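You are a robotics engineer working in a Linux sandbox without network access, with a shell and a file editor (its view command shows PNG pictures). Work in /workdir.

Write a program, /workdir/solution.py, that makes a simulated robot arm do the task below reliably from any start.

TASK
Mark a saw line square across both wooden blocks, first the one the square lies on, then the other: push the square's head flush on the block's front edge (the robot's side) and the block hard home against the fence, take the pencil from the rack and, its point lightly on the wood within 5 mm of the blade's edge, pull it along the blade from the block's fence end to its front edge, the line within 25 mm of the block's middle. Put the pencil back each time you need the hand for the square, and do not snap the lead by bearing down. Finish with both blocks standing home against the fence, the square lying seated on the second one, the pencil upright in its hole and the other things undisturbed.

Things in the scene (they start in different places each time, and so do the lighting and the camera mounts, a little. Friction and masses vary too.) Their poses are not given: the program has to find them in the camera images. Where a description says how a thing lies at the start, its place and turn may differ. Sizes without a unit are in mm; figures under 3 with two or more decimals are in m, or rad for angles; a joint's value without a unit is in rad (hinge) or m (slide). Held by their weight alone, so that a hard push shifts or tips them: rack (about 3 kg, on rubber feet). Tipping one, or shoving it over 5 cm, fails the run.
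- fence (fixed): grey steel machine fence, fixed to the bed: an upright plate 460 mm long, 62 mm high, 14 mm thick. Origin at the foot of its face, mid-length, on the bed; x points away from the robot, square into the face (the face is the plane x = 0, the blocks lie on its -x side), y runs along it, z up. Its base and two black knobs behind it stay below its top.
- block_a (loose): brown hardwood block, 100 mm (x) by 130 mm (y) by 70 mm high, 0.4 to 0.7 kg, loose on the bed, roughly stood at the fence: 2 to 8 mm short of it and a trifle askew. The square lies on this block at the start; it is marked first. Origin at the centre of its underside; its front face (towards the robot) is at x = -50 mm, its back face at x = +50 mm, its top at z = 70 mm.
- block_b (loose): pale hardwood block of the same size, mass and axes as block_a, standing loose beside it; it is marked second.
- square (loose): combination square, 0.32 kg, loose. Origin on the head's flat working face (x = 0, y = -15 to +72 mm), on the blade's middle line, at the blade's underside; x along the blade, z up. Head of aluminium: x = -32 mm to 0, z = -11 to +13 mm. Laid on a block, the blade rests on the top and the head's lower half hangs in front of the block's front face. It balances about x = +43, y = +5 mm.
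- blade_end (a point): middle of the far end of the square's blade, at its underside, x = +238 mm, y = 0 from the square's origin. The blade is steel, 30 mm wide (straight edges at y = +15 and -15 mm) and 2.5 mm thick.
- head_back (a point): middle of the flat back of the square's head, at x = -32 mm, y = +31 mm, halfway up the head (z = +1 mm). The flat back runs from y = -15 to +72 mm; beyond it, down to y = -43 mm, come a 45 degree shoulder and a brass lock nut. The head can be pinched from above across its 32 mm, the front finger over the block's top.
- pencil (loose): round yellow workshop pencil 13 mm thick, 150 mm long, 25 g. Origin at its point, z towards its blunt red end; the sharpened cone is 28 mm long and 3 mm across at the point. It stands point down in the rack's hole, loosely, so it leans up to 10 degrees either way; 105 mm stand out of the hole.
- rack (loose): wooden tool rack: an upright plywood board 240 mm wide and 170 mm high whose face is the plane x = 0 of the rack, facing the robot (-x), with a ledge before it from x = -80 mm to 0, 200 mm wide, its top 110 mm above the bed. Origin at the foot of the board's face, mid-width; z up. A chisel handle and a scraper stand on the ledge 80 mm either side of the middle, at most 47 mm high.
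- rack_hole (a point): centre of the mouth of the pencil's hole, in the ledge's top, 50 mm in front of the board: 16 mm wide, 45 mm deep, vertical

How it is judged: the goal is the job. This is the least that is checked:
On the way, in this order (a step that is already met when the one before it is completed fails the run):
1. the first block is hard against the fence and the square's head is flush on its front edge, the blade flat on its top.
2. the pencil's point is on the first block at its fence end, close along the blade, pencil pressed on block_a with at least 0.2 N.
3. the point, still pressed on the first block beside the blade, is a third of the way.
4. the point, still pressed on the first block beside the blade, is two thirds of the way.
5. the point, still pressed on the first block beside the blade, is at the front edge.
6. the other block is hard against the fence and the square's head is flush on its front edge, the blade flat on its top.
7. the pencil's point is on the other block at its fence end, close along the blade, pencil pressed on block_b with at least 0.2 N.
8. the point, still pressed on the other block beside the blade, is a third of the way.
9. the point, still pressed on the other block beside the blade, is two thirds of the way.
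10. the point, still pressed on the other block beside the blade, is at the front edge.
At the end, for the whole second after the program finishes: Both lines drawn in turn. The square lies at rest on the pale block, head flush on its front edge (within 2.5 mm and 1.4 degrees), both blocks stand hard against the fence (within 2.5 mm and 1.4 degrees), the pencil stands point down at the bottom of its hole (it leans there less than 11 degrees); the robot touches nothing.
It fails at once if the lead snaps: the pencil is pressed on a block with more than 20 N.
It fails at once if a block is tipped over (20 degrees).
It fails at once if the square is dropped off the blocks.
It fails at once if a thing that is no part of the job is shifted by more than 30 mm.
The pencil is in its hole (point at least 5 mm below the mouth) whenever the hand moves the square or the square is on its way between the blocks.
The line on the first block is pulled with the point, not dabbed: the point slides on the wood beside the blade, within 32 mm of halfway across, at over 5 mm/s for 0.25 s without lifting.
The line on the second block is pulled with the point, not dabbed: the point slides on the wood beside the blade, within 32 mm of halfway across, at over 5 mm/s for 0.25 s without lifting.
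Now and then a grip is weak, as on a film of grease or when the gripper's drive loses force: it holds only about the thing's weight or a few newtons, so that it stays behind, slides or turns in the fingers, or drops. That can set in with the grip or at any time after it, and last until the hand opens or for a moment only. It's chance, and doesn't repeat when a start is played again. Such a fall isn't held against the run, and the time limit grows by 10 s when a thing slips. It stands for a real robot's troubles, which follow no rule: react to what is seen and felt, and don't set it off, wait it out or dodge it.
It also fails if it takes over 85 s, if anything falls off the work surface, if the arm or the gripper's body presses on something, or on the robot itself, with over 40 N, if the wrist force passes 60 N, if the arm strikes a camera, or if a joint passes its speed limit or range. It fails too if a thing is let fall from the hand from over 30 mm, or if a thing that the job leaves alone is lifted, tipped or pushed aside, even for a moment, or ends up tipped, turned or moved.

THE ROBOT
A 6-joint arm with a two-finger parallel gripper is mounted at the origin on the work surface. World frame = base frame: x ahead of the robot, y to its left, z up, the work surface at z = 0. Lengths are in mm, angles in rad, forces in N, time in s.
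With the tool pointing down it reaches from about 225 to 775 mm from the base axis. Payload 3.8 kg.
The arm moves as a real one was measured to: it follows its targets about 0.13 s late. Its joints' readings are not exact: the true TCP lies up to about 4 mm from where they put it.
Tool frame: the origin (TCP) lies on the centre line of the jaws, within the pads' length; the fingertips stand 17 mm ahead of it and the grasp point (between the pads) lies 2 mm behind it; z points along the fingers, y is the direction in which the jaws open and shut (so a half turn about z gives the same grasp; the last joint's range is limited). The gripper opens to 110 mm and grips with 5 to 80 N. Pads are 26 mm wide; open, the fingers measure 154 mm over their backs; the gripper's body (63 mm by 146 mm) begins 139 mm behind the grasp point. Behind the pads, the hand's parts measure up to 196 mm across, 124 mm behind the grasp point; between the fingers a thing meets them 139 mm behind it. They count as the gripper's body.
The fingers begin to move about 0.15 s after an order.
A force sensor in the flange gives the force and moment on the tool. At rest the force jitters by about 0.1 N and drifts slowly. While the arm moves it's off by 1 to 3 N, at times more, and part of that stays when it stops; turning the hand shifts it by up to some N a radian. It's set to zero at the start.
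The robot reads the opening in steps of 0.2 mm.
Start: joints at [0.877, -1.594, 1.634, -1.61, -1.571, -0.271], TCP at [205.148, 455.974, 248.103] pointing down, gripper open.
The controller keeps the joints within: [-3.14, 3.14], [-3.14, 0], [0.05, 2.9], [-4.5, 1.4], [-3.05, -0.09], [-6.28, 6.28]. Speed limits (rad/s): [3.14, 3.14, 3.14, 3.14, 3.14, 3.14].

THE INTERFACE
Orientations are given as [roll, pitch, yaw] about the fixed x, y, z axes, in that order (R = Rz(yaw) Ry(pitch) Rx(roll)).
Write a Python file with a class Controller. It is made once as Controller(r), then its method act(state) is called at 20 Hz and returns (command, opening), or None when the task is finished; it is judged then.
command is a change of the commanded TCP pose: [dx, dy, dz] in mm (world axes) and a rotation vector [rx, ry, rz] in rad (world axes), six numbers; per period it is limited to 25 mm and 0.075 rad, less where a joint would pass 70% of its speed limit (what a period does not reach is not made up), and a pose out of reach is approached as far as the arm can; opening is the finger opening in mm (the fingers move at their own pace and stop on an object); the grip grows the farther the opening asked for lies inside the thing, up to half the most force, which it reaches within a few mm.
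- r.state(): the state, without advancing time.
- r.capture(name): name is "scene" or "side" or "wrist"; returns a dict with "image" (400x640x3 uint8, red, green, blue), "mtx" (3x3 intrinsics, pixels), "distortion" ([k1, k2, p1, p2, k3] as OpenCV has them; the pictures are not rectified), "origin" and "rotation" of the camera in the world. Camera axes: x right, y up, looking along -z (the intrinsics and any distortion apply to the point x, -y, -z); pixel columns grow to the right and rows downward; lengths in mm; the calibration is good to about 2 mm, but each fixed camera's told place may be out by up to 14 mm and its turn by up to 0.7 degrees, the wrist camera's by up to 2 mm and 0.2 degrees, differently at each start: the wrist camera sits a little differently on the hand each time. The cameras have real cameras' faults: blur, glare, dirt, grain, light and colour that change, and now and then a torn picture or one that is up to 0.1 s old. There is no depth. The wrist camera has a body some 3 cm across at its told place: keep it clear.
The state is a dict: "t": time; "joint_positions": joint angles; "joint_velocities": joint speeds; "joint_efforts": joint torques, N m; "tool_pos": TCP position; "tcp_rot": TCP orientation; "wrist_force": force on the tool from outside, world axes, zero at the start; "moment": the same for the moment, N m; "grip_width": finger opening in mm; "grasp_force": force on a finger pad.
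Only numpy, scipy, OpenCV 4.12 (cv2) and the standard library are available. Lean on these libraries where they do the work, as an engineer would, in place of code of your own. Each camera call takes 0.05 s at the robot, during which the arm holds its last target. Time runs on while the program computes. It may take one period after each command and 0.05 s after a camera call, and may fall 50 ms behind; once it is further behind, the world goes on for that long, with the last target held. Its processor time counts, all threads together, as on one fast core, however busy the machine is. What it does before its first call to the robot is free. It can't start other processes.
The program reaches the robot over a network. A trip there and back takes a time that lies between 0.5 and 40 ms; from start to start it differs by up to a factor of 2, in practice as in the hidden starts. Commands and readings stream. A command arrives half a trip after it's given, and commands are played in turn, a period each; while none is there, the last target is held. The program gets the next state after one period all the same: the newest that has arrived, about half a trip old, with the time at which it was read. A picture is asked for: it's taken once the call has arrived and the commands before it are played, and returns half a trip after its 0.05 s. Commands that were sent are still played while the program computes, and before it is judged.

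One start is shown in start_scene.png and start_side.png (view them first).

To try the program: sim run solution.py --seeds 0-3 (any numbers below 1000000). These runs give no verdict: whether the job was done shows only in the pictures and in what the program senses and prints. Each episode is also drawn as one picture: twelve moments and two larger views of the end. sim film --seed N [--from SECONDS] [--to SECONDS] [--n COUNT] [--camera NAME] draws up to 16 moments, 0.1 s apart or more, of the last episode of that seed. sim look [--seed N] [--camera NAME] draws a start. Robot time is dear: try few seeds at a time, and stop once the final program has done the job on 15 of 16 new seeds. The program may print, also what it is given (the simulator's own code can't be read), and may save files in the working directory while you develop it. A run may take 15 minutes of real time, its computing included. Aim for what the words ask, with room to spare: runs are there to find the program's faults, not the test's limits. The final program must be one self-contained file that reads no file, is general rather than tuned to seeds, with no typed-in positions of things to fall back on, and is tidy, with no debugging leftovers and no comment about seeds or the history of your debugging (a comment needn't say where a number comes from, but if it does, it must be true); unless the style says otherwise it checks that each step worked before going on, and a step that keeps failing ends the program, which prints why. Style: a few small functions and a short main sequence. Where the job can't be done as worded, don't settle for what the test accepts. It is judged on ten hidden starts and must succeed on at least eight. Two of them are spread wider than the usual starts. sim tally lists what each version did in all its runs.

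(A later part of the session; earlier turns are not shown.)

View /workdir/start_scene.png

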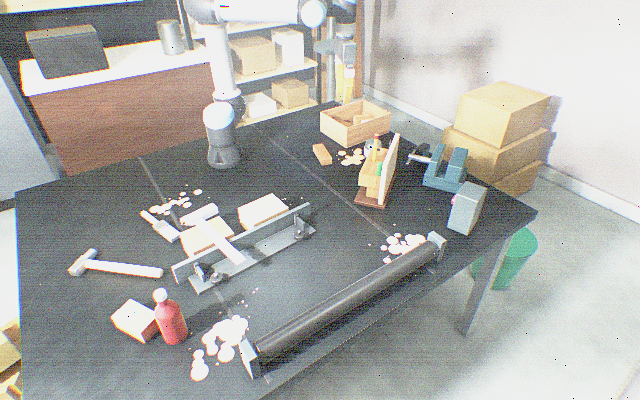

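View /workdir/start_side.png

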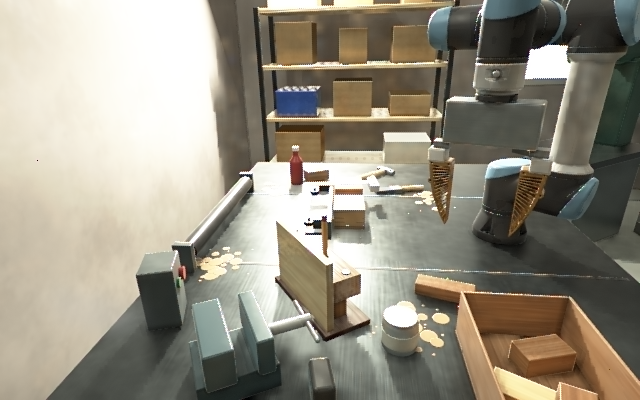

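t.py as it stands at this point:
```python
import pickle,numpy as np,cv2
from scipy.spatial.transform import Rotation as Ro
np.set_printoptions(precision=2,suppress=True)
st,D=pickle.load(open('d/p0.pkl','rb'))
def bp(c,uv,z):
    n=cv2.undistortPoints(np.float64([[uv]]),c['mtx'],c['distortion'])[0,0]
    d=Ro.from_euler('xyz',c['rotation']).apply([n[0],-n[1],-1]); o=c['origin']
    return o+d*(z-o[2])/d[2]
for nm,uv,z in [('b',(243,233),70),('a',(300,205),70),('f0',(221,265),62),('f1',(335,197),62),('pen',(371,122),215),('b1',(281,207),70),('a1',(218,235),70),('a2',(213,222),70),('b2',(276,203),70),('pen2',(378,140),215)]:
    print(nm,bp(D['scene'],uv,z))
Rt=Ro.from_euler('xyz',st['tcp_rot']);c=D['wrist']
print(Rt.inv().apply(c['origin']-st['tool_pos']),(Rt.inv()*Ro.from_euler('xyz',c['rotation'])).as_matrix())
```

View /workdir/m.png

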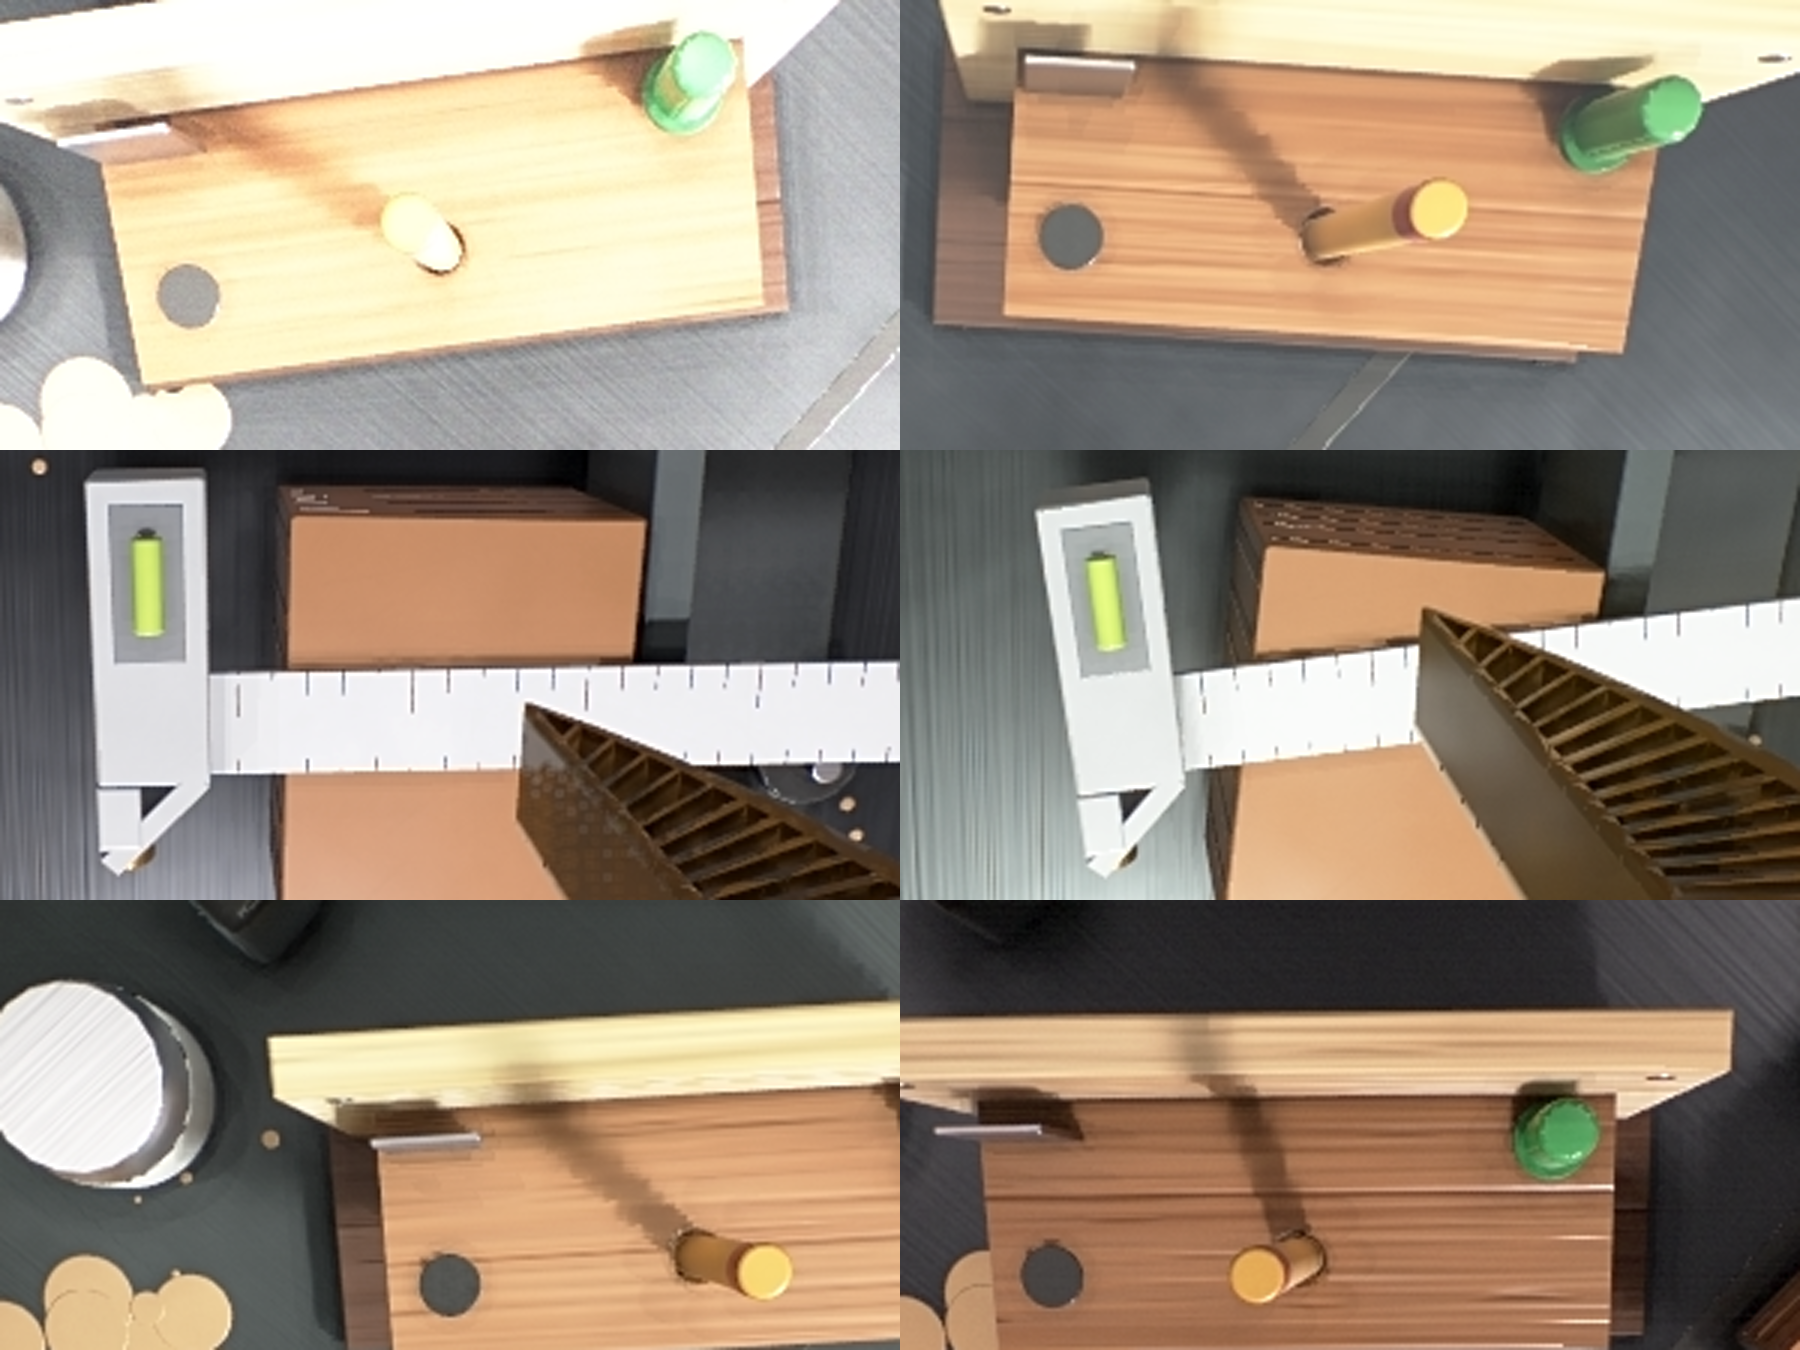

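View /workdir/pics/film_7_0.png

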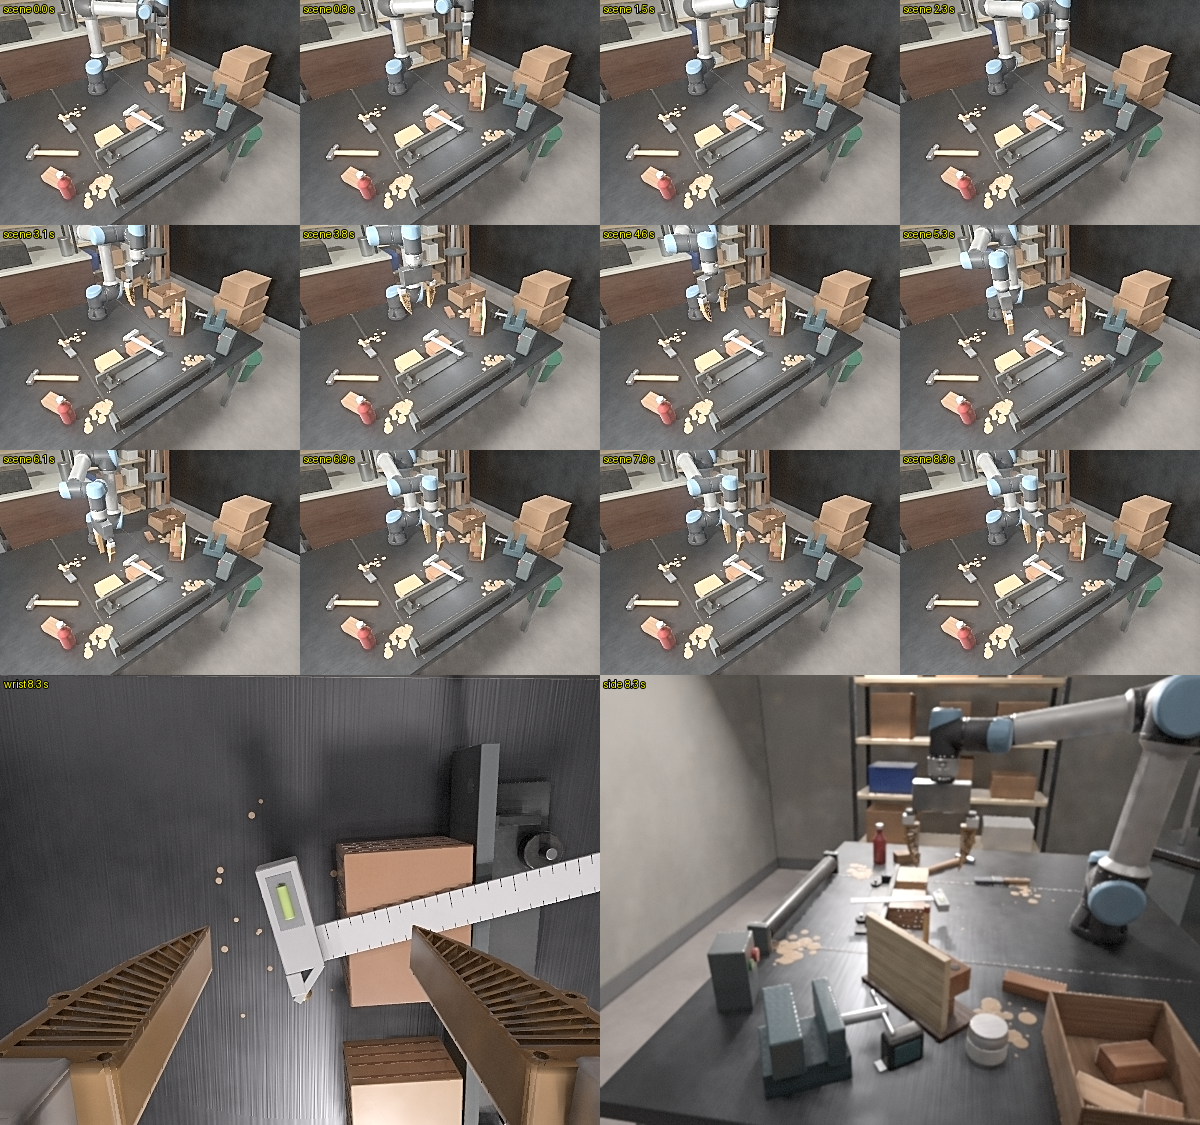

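```bash
cd /workdir; cat > vis.py <<'E'
import cv2
import numpy as np
from scipy.spatial.transform import Rotation

cv2.setNumThreads(1)
BLOCK_TOP, LEDGE_TOP = 70.0, 110.0


def unit(v):
    return v / np.linalg.norm(v, axis=-1, keepdims=True)


def place(pose, points):
    """World position of points given in the frame of a thing lying at (x, y, yaw, z offset)."""
    pose, points = np.asarray(pose, float), np.asarray(points, float)
    x, y, yaw, z = (pose[..., i] for i in range(4))
    u, v, w = (points[..., i] for i in range(3))
    c, s = np.cos(yaw), np.sin(yaw)
    return np.stack([x + c * u - s * v, y + s * u + c * v, z + w], -1)


def outline(*paths, step=10):
    """Shape function of polylines: poses -> (points on the edges, points 1 mm further along)."""
    here, ahead = [], []
    for path in paths:
        for a, b in zip(np.array(path[:-1], float), np.array(path[1:], float)):
            n = max(1, round(np.linalg.norm(b - a) / step))
            points = a + np.outer((np.arange(n) + 0.5) / n, b - a)
            here.extend(points)
            ahead.extend(points + unit(b - a))
    return lambda poses: (place(poses[:, None], here), place(poses[:, None], ahead))


def box(x0, x1, y0, y1, z):
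    return [(x0, y0, z), (x1, y0, z), (x1, y1, z), (x0, y1, z), (x0, y0, z)]


BLOCK = outline(box(-50, 50, -65, 65, 70))
FENCE = outline(box(0, 14, -230, 230, 62))
SQUARE = outline(box(0, 238, -15, 15, 72.5)[:4], box(-32, 0, -15, 72, 83))
RACK = outline(box(-80, 0, -100, 100, 110), box(0, 15, -120, 120, 170), step=14)


class View:
    def __init__(self, shot, state):
        self.mtx, self.origin = shot["mtx"], shot["origin"]
        self.axes = Rotation.from_euler("xyz", shot["rotation"]).as_matrix() * [1, -1, -1]
        self.image = cv2.undistort(shot["image"], self.mtx, shot["distortion"])
        smooth = cv2.GaussianBlur(np.sqrt(self.image.astype(np.float32) + 10), (0, 0), 0.9)
        gx, gy = cv2.Sobel(smooth, -1, 1, 0, scale=1 / 8), cv2.Sobel(smooth, -1, 0, 1, scale=1 / 8)
        xx, yy, xy = (np.einsum("ijk,ijk->ij", a, b) for a, b in ((gx, gx), (gy, gy), (gx, gy)))
        size = np.sqrt(xx + yy) + 1e-6
        field = np.dstack([yy - xx, -2 * xy]) / (size * (size + 0.6))[..., None]
        hand = Rotation.from_euler("xyz", state["tcp_rot"])
        half = state["grip_width"] / 2
        for side in (-1, 1):
            hull = [(x * s, side * (half + y), z) for s in (-1, 1)
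                    for x, y, z in ((14, -1, 19), (14, 5, 19), (22, -1, -120), (22, 60, -120))]
            corners = self.project(hand.apply(hull) + state["tool_pos"])
            cv2.fillConvexPoly(field, cv2.convexHull(corners.astype(np.int32)), (0, 0))
        self.fields = [field] + [cv2.GaussianBlur(field, (0, 0), s) for s in (1.5, 3)]

    def project(self, points):
        p = (points - self.origin).astype(np.float32) @ (self.axes @ self.mtx.T).astype(np.float32)
        return p[..., :2] / p[..., 2:]

    def match(self, shape, poses, blur=0):
        here, ahead = (self.project(p) for p in shape(poses))
        dx, dy = np.moveaxis(ahead - here, -1, 0)
        f = cv2.remap(self.fields[blur], here, None, cv2.INTER_LINEAR if blur else cv2.INTER_CUBIC)
        return (f[..., 0] * (dx * dx - dy * dy) + f[..., 1] * 2 * dx * dy) / (dx * dx + dy * dy + 1e-9)


def fit(views, shape, guess, span, step):
    """Pose within guess +- span whose edges match best, and how well they match (0 to 1)."""
    guess, span, step = (np.array(v, float) for v in (guess, span, step))
    def score(poses, blur):
        chunks = np.array_split(poses, len(poses) // 1000 + 1)
        return np.concatenate([np.mean([v.match(shape, c, blur).mean(1) for v in views], 0) for c in chunks])
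    counts = (span // step).astype(int)
    grid = np.meshgrid(*[np.arange(-n, n + 1) for n in counts])
    poses = guess + np.stack(grid, -1).reshape(-1, len(guess)) * step
    best = poses[np.argsort(-score(poses, 2))[:30]]
    rng = np.random.default_rng(0)
    for blur, spread, keep in ((1, .5, 20), (1, .3, 15), (0, .2, 10), (0, .12, 8), (0, .06, 5), (0, .03, 1)):
        poses = np.vstack([best, best[rng.integers(len(best), size=300)] + rng.normal(size=(300, len(guess))) * step * spread])
        poses = np.clip(poses, guess - span, guess + span)
        scores = score(poses, blur)
        best = poses[np.argsort(-scores)[:keep]]
    return best[0], scores.max()
E
cat > t.py <<'E'
from vis import *
import pickle,glob,time
np.set_printoptions(precision=3,suppress=True)
def draw(v,im,shape,pose,col=(255,0,0)):
    for p in v.project(shape(pose[None])[0][0]): cv2.circle(im,tuple(int(x) for x in (p*2+.5).round()),1,col,-1)
out=[]
for f in sorted(glob.glob('d/s*.pkl')):
    D=pickle.load(open(f,'rb'))[0]
    t=time.process_time(); V=[View(c,s) for n,c,s in D[3:]]; print('view',(time.process_time()-t)/5)
    im=[cv2.resize(v.image,None,fx=2,fy=2) for v in V]
    t=time.process_time(); r,s=fit(V[:1],RACK,[450,380,.7,0],[130,130,.45,0],[9,9,.07,1]); print('rack',r,s,time.process_time()-t)
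    r,s=fit(V[:2],RACK,r,[8,8,.05,8],[4,4,.03,4]); print('rack',r,s)
    draw(V[0],im[0],RACK,r)
    v=V[2]
    t=time.process_time(); q,s=fit([v],SQUARE,[440,-50,0,0],[110,260,.5,0],[10,8,.06,1]); print('sq',q,s,time.process_time()-t)
    draw(v,im[2],SQUARE,q)
    a,s=fit([v],BLOCK,np.r_[place(q,[70,0,0])[:2],0,0],[35,50,.3,0],[6,6,.06,1]); print('a',a,s)
    draw(v,im[2],BLOCK,a,(0,0,255))
    B=[fit([v],BLOCK,np.r_[place(a,[0,k*230,0])[:2],a[2],0],[25,95,.12,0],[6,6,.06,1]) for k in (-1,1)]; print(B)
    b=max(B,key=lambda x:x[1])[0];draw(v,im[2],BLOCK,b,(0,0,255))
    m=(a+b)/2
    fe,s=fit([v],FENCE,np.r_[place(m,[55,0,0])[:2],m[2],0],[12,40,.08,0],[3,8,.015,1]); print('f',fe,s)
    draw(v,im[2],FENCE,fe,(0,255,0))
    out.append(np.hstack([im[0][:500,300:],im[2][:500]]))
cv2.imwrite('m.png',np.vstack(out[:3])[...,::-1]);cv2.imwrite('m2.png',np.vstack(out[3:])[...,::-1])
E
python3 t.py
```

View /workdir/m.png

```text
view 0.013677772399999987
rack [492.027 425.551   0.82    0.   ] 0.549095 0.06401579999999996
rack [491.503 425.766   0.822   2.221] 0.47808462
sq [470.099  15.247   0.265   0.   ] 0.545799 0.13364125299999996
a [541.976  25.699   0.073   0.   ] 0.7329222
[(array([ 552.952, -179.323,    0.069,    0.   ]), np.float32(0.6608667)), (array([541.27 , 160.089,  -0.043,   0.   ]), np.float32(0.21224879))]
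f [601.157 -63.264   0.055   0.   ] 0.60432494
view 0.015752838200000018
rack [512.795 433.929   0.769   0.   ] 0.6884268 0.055137052000000075
rack [512.129 433.777   0.768   0.978] 0.46113592
sq [ 446.5   -244.549    0.034    0.   ] 0.6527847 0.12136030300000011
a [ 515.912 -236.462    0.055    0.   ] 0.6257021
[(array([ 503.59 , -465.87 ,    0.171,    0.   ]), np.float32(0.071090125)), (array([502.659, -15.992,   0.061,   0.   ]), np.float32(0.821455))]
f [ 564.915 -118.29     0.057    0.   ] 0.6499996
view 0.013219595999999978
rack [576.546 330.629   0.642   0.   ] 0.62178767 0.05954223599999997
rack [577.054 330.713   0.643   0.057] 0.5115672
sq [ 405.556 -256.717    0.117    0.   ] 0.5556667 0.11632353800000006
a [ 476.455 -260.45    -0.08     0.   ] 0.5347988
[(array([ 483.075, -394.714,   -0.194,    0.   ]), np.float32(0.11419688)), (array([491.705, -49.664,  -0.081,   0.   ]), np.float32(0.85722667))]
f [ 539.422 -162.423   -0.069    0.   ] 0.5858964
view 0.013128590200000012
rack [450.897 410.897   0.544   0.   ] 0.7681835 0.05749098399999997
rack [451.422 410.808   0.543   2.006] 0.7319356
sq [ 453.451 -154.793    0.018    0.   ] 0.74741673 0.11821349100000011
a [ 525.363 -160.329   -0.015    0.   ] 0.62225837
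[(array([ 507.314, -336.94 ,    0.031,    0.   ]), np.float32(0.25309896)), (array([522.2  ,  59.395,   0.008,   0.   ]), np.float32(0.7804713))]
f [579.606 -48.275   0.006   0.   ] 0.61078113
view 0.012444675599999932
rack [521.802 338.389   0.757   0.   ] 0.7687376 0.0530675709999997
rack [521.85  338.471   0.756   0.123] 0.6984252
sq [ 474.37  -183.234    0.128    0.   ] 0.70865583 0.10756502199999973
a [ 542.98  -197.546   -0.063    0.   ] 0.5923494
[(array([ 536.895, -336.456,   -0.016,    0.   ]), np.float32(0.24740024)), (array([555.551,   6.15 ,  -0.065,   0.   ]), np.float32(0.85902655))]
f [603.783 -98.305  -0.063   0.   ] 0.609519
view 0.013040470199999987
rack [461.148 409.278   0.705   0.   ] 0.80564266 0.05698602399999997
rack [461.183 409.429   0.707  -0.405] 0.7372064
sq [486.342 165.842  -0.01    0.   ] 0.6710864 0.10533478099999982
a [553.753 153.104  -0.062   0.   ] 0.6282718
[(array([546.544, -37.056,  -0.047,   0.   ]), np.float32(0.8732772)), (array([565.617, 287.668,  -0.112,   0.   ]), np.float32(0.16416387))]
f [607.239  53.646  -0.038   0.   ] 0.5862833
```

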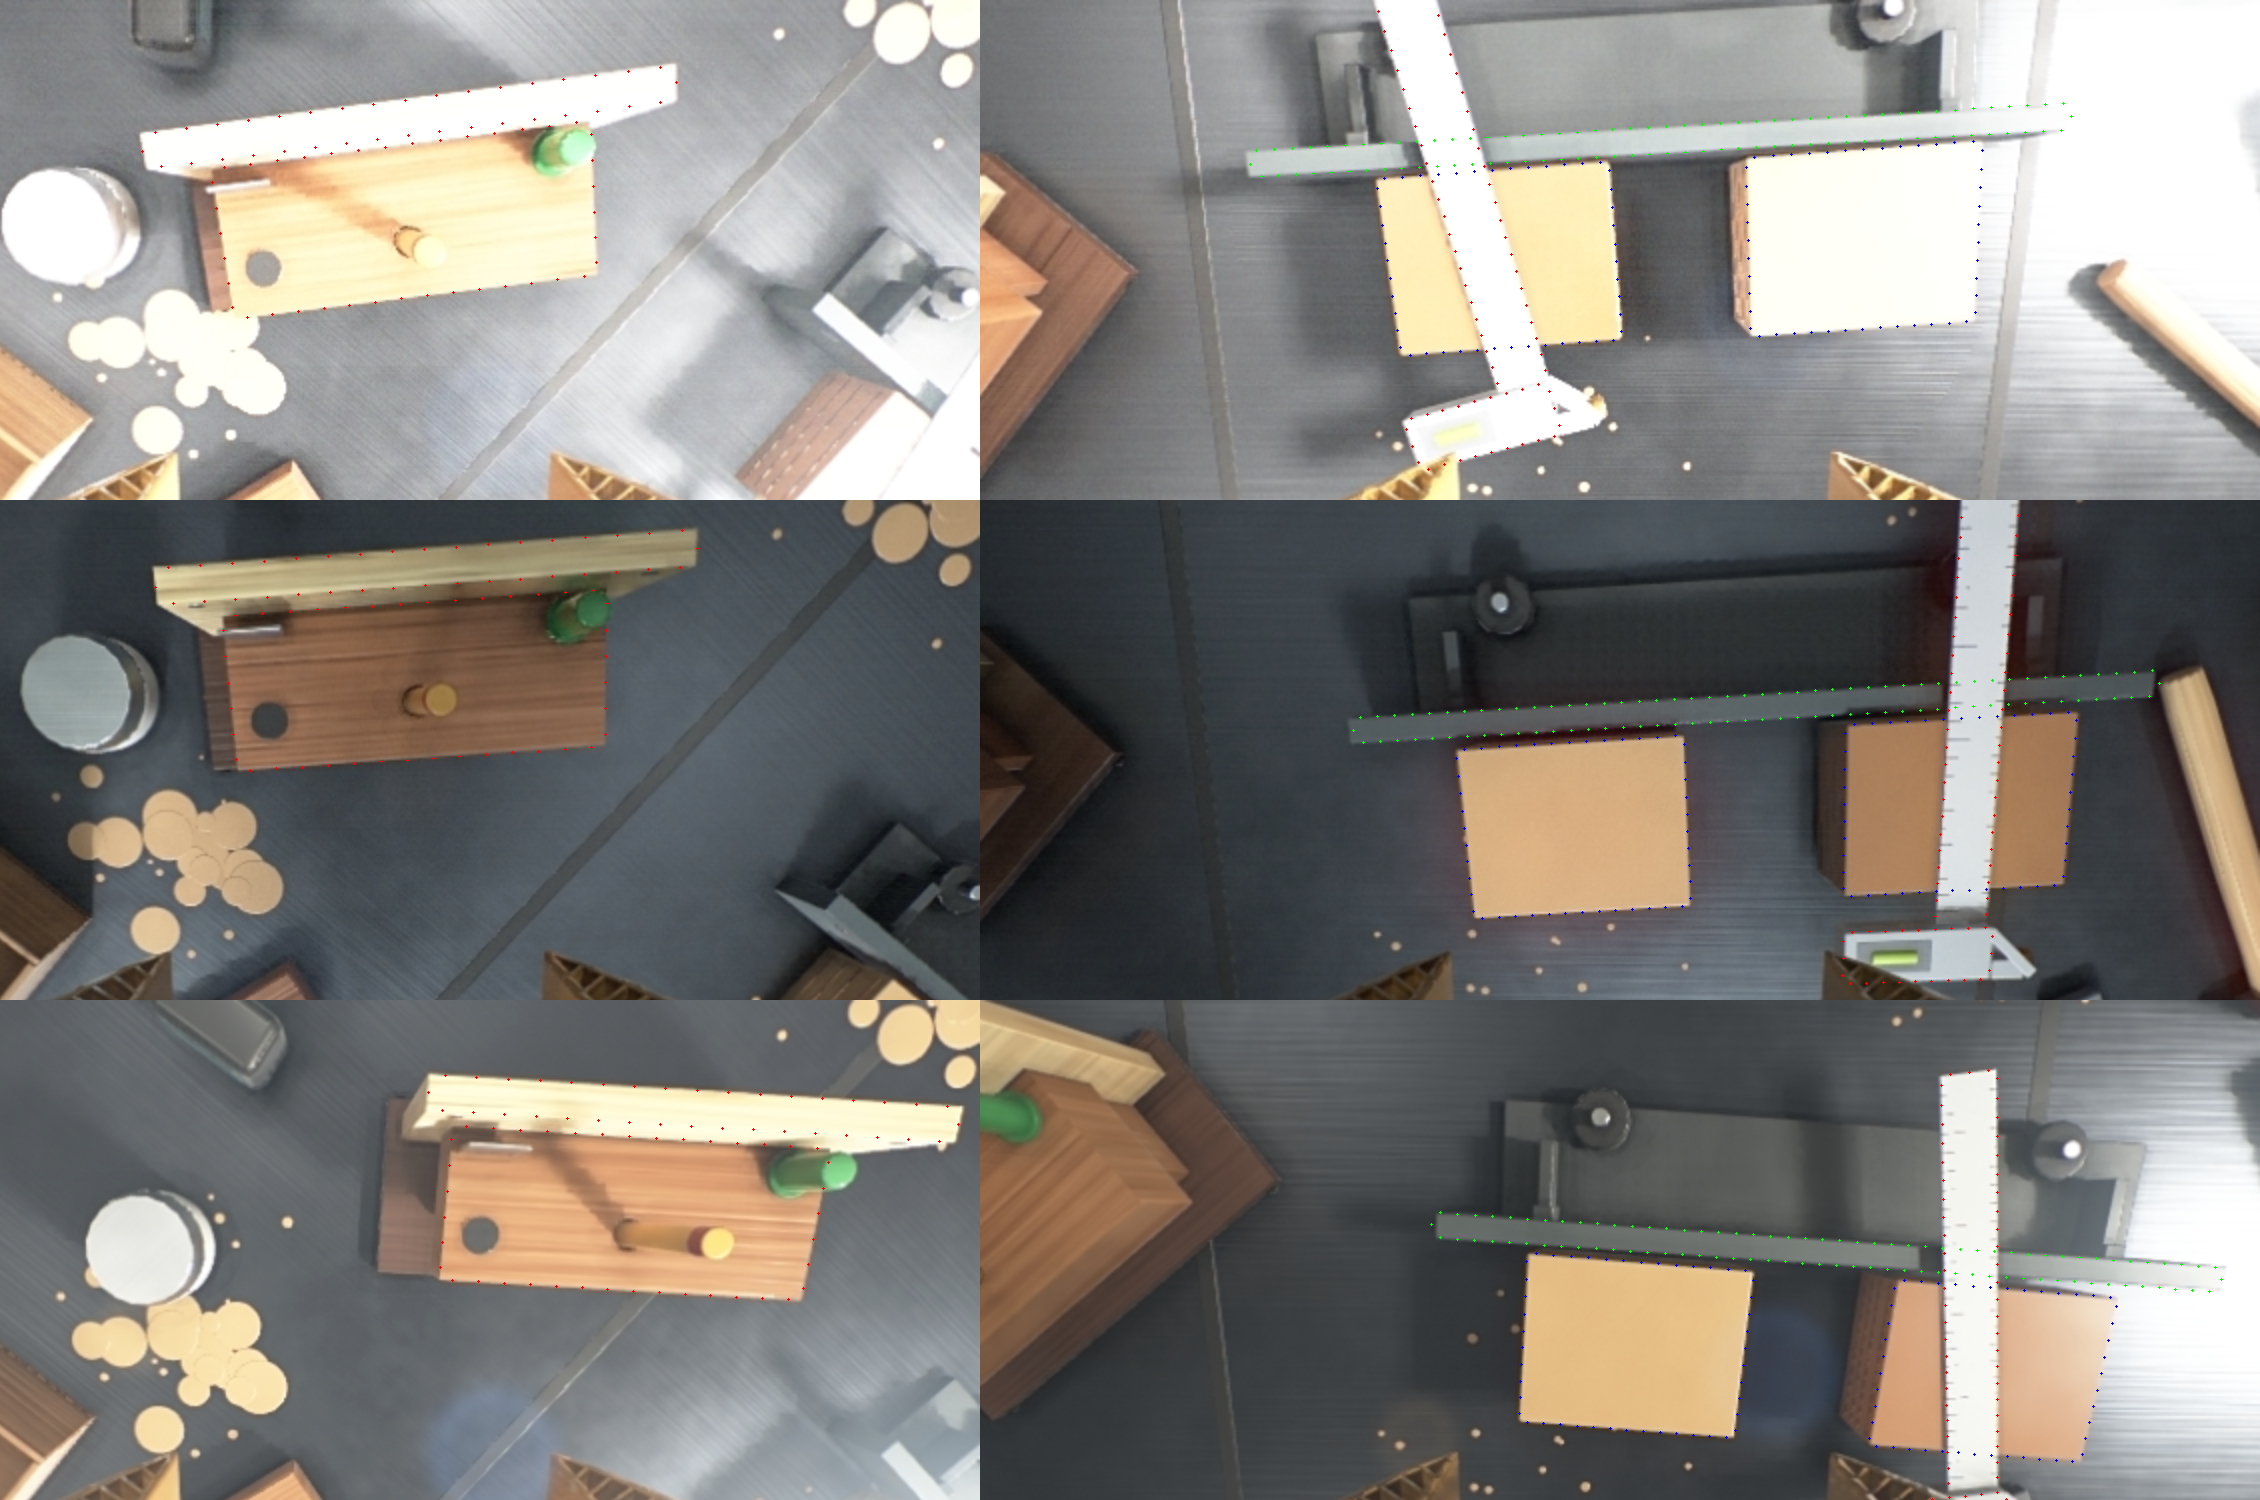

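```bash
cd /workdir; cat > t2.py <<'E'
from vis import *
import pickle,glob
for f in sorted(glob.glob('d/s*.pkl')):
    D=pickle.load(open(f,'rb'))[0]; v=View(*D[3][1:])
    r,s=fit([v],RACK,[450,380,.7,0],[130,130,.45,0],[9,9,.07,1])
    L=outline(box(-80,0,-100,100,110))
    r,s=fit([v],L,r,[4,4,.02,0],[2,2,.01,1])
    T=np.arange(10,24,.5)
    print(T[np.argmax([v.match(outline([(t,-120,170),(t,120,170)]),r[None]).mean() for t in T])],end=' ')
    def disc(P):
        a=np.linspace(0,6.28,16,endpoint=False)
        return [place(r,np.stack([P[:,0,None]+P[:,2,None]*np.cos(a+d),P[:,1,None]+P[:,2,None]*np.sin(a+d),110+0*a+0*P[:,:1]],-1)) for d in (0,.05)]
    print(fit([v],disc,[-55,80,9],[12,12,3],[2,2,1]))
E
python3 t2.py
cat > ctl.py <<'E'

from scipy.ndimage import uniform_filter1d
UP = np.array([0, 0, 1.0])
def down(yaw): return Rotation.from_euler("xyz", [np.pi, 0, yaw])
def heading(yaw): return np.array([np.cos(yaw), np.sin(yaw), 0])

def pencil_edges(point, axis, eye, along):
    side = unit(np.cross(axis, point - eye))[:, None]
    def edge(s):
        r = np.interp(s, [0, 28], [1.5, 6.5])[:, None]
        c = point[:, None] + s[:, None] * axis[:, None]
        return np.hstack([c + r * side, c - r * side])
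    a = np.linspace(0, 2 * np.pi, 16, endpoint=False)[:, None]
    def rim(a):
        return (point + 150 * axis)[:, None] + 6.5 * (np.cos(a) * side + np.sin(a) * np.cross(axis[:, None], side))
    return np.hstack([edge(along), rim(a - .0)]), np.hstack([edge(along + 1), rim(a + .05)])

def standing(P):
    axis = unit(np.c_[P[:, 3:], np.ones(len(P))])
    return P[:, :3] - 37 * axis, axis

class Controller:
    def __init__(s, r):
        s.r = r; s.state = r.state(); s.p = s.state["tool_pos"].copy(); s.R = Rotation.from_euler("xyz", s.state["tcp_rot"])
        s.opening = 110; s.g = s.main(); s.D = []; s.L = []; s.tag = ''
    def act(s, st):
        s.state = st; s.L.append((s.tag, s.p.copy(), st))
        c = next(s.g, None)
        if c is None:
            import pickle, time
            pickle.dump((s.D, s.L), open(f'd/e{time.time_ns()}.pkl', 'wb'))
        return c
    def step(s, p, R=None):
        R = s.R if R is None else R
        c = np.r_[p - s.p, (R * s.R.inv()).as_rotvec()]
        s.p, s.R = np.array(p, float), R
        yield c, s.opening
    def wait(s, t):
        for _ in range(round(t * 20)): yield from s.step(s.p)
    def move(s, *way, speed=450, settle=.25):
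        R0 = s.R
        K = np.array([np.r_[s.p, 0, 0, 0]] + [np.r_[p, (R * R0.inv()).as_rotvec()] for p, R in way])
        d = np.diff(K, axis=0)
        T = np.r_[0, np.cumsum(np.maximum(np.linalg.norm(d[:, :3], axis=1) / speed, np.linalg.norm(d[:, 3:], axis=1) / 1.4) + 1e-6)] * 20
        t = np.arange(-1, np.ceil(T[-1]) + 3)
        path = uniform_filter1d(np.array([np.interp(t, T, k) for k in K.T]).T, 5, axis=0, mode='nearest')
        for q in path: yield from s.step(q[:3], Rotation.from_rotvec(q[3:]) * R0)
        yield from s.wait(settle)
    def look(s):
        c = s.r.capture('wrist'); st = s.r.state(); s.D.append((s.tag, c, st)); return View(c, st)
    def creep(s, d, dist, F, v):
        f0 = s.state['wrist_force']
        for _ in range(int(dist / v * 20)):
            if (f0 - s.state['wrist_force']) @ d > F: return True
            yield from s.step(s.p + d * v / 20)
        return False
    def main(s):
        yield from s.move(([400, 310, 370], down(-2.44))); v = s.look()
        rack, q = fit([v], RACK, [490, 380, .7, 0], [150, 150, .45, 0], [9, 9, .07, 1]); print('rack', rack, q)
        yield from s.move(([470, -50, 380], down(-np.pi))); v = s.look()
        sq, q = fit([v], SQUARE, [440, -50, 0, 0], [110, 290, .5, 0], [10, 8, .06, 1]); print('sq', sq, q)
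        a, q = fit([v], BLOCK, np.r_[place(sq, [70, 0, 0])[:2], 0, 0], [35, 50, .3, 0], [6, 6, .06, 1]); print('a', a, q)
        b, q = max([fit([v], BLOCK, np.r_[place(a, [0, k * 230, 0])[:2], a[2], 0], [25, 95, .12, 0], [6, 6, .06, 1]) for k in (-1, 1)], key=lambda x: x[1])
        m = (a + b) / 2
        fe, q = fit([v], FENCE, np.r_[place(m, [55, 0, 0])[:2], m[2], 0], [12, 40, .08, 0], [3, 8, .015, 1]); print('f', fe, q)
        yield from s.move((place(sq, [-16, -10, 150]), down(sq[2] - np.pi / 2))); s.tag = 'sq'; v = s.look()
        sq, q = fit([v], SQUARE, sq, [8, 8, .05, 6], [3, 3, .02, 3]); print('sq', sq, q)
        a, q = fit([v], BLOCK, a, [8, 8, .05, 6], [3, 3, .02, 3]); print('a', a, q)
        sq[3] = a[3] = 0
        R = down(sq[2] - np.pi / 2)
        yield from s.move((place(sq, [-16, 33, 125]), R), (place(sq, [-16, 33, 94]), R))
        s.tag = 'touch'; print((yield from s.creep(-UP, 14, 4, 10))); yield from s.wait(.4)
        z = s.state['tool_pos'][2]; print('z', z)
        yield from s.move((s.p + 3.5 * UP, R), settle=0)
        s.tag = 'close'; s.opening = 20; yield from s.wait(1.5); s.look()
        s.tag = 'lift'; yield from s.move((s.p + 15 * UP, R)); s.look(); s.D.append(('side', s.r.capture('side'), s.state))
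        z = s.p[2] - 15
        seat = a.copy(); seat[2] = fe[2]; R = down(fe[2] - np.pi / 2)
        yield from s.move((place(seat, [-50 - 16 - 6, 38, s.p[2]]), R)); s.look()
        s.tag = 'lower'; yield from s.move((place(seat, [-50 - 16 - 6, 38, z]), R))
        s.tag = 'open'; s.opening = 44; yield from s.wait(.6); s.look()
        s.tag = 'push'; print((yield from s.creep(heading(fe[2]), 35, 18, 10))); yield from s.wait(.4)
        print('pushed', (s.state['tool_pos'] - place(fe, [0, 0, 0])) @ heading(fe[2]))
        s.tag = 'back'; yield from s.move((s.p - 8 * heading(fe[2]), R), settle=0)
        s.opening = 110
        yield from s.move((s.p + [0, -40, 70], R)); v = s.look()
        print(fit([v], SQUARE, np.r_[place(seat, [-45, 5, 0])[:2], fe[2], 0], [10, 8, .05, 0], [3, 3, .02, 3]), fit([v], BLOCK, a, [12, 8, .05, 0], [3, 3, .02, 3]))
        s.tag = 'rack'; s.opening = 60
        R = down(rack[2] - np.pi)
        yield from s.move((np.r_[s.p[:2], 260], s.R), (place(rack, [-25, 0, 260]), R)); v = s.look()
        rack, q = fit([v], RACK, rack, [8, 8, .05, 6], [3, 3, .02, 3]); print('rack', rack, q)
        P, q = fit([v], lambda P: pencil_edges(*standing(P), v.origin, np.arange(50, 150, 8.)), np.r_[place(rack, [-50, 0, 102]), 0, 0], [2, 2, 0, .2, .2], [2, 2, 1, .02, .02]); print('pen', P, q)
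        pt, ax = (x[0] for x in standing(P[None]))
        G = Rotation.align_vectors([ax], [UP])[0] * R
        yield from s.move((pt + 185 * ax, G), (pt + 100 * ax, G), speed=250); s.look()
        s.tag = 'close'; s.opening = 0; yield from s.wait(1.2); s.look()
        s.tag = 'pull'; yield from s.move((pt + 170 * ax, G), speed=150); s.look()
        R = down(fe[2] - np.pi)
        yield from s.move((pt + 220 * ax, G), (place(seat, [-110, -13, 220]), R)); s.look()
        yield from s.move((place(seat, [40, -16, 180]), R)); s.look()
        s.tag = 'touch2'; print((yield from s.creep(-UP, 18, 3, 8))); yield from s.wait(.4); s.look()
        s.tag = 'draw'
        for i in range(50):
            yield from s.step(s.p - heading(fe[2]) * 1.5)
        yield from s.wait(.3); s.look()
E
sed -i 's/box(0, 15, -120/box(0, 17, -120/' vis.py; cat vis.py ctl.py > exp.py; sim run exp.py --seeds 0-1
```

```text
15.5 (array([-55.39659649,  80.72141848,   9.69447773]), np.float32(0.67429584))
15.0 (array([-54.45121791,  80.4962402 ,   9.87160316]), np.float32(0.6848147))
15.5 (array([-54.67246602,  80.20448493,   9.94318288]), np.float32(0.70241404))
16.0 (array([-54.21015209,  80.71074091,   9.99923197]), np.float32(0.74306786))
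15.5 (array([-54.23047828,  79.94381254,  10.060241  ]), np.float32(0.78557307))
15.5 (array([-55.26738725,  79.7053416 ,   9.83956508]), np.float32(0.7154317))
seed 0: ran (29.12 s, 0.28 s of it while the program computed)
  peaks (forces smoothed over 0.04 s; joint_speed as a share of its limit): {'wrist_N': 33.12, 'joint_speed': 0.58}
  printed:
    rack [491.50231096 425.32269283   0.82209174   0.        ] 0.550545
    sq [4.69296885e+02 1.52562646e+01 2.63178655e-01 0.00000000e+00] 0.56518424
    a [5.41923822e+02 2.57072157e+01 6.96314387e-02 0.00000000e+00] 0.7289717
    f [ 6.01072338e+02 -6.15807167e+01  5.48235874e-02  0.00000000e+00] 0.6252157
    sq [4.69844138e+02 1.48315898e+01 2.65760829e-01 2.68406056e+00] 0.61398184
    a [ 5.41992588e+02  2.46699823e+01  7.20550985e-02 -1.64004718e+00] 0.54379827
    True
    z 84.23726145595765
    True
    pushed -108.12279299028403
    (array([4.95422755e+02, 2.69783949e+01, 5.00997810e-02, 0.00000000e+00]), np.float32(0.6275502)) (array([5.45631606e+02, 2.52598225e+01, 6.43470634e-02, 0.00000000e+00]), np.float32(0.46059087))
    rack [487.41242329 426.86687962   0.82419391  -5.96431381] 0.34381536
    pen [ 4.53401743e+02  3.88166851e+02  9.60356862e+01  2.24285916e-02
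     -1.16790932e-02] 0.53485954
    False
seed 1: ran (29.52 s, 0.33 s of it while the program computed)
  peaks (forces smoothed over 0.04 s; joint_speed as a share of its limit): {'wrist_N': 26.44, 'joint_speed': 0.56}
  printed:
    rack [511.73873345 434.33915095   0.7819921    0.        ] 0.47358352
    sq [ 4.46605006e+02 -2.45171738e+02  3.84519256e-02  0.00000000e+00] 0.76303554
    a [ 5.15879870e+02 -2.36591156e+02  6.15834267e-02  0.00000000e+00] 0.6355265
    f [ 5.64088003e+02 -1.18643512e+02  5.62585802e-02  0.00000000e+00] 0.62135845
    sq [ 4.44797075e+02 -2.47365665e+02  3.45484144e-02 -1.05967529e+00] 0.70992136
    a [ 5.14446559e+02 -2.40052090e+02  4.98379698e-02 -3.08702837e+00] 0.47511283
    True
    z 84.25020810056124
    True
    pushed -107.00998703868689
    (array([ 4.68766589e+02, -2.39419926e+02,  4.31467732e-02,  0.00000000e+00]), np.float32(0.7257061)) (array([ 5.19069644e+02, -2.40695479e+02,  4.62522491e-02,  0.00000000e+00]), np.float32(0.5563226))
    rack [511.26454108 433.90015144   0.76800138  -1.66472775] 0.4284659
    pen [ 4.76769983e+02  4.00868282e+02  1.00335272e+02 -1.11164556e-02
     -1.39810461e-02] 0.44115475
    True
seed 0 drawn, picture: /workdir/pics/film_9_0.png
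seed 1 drawn, picture: /workdir/pics/film_9_1.png
2 run
```

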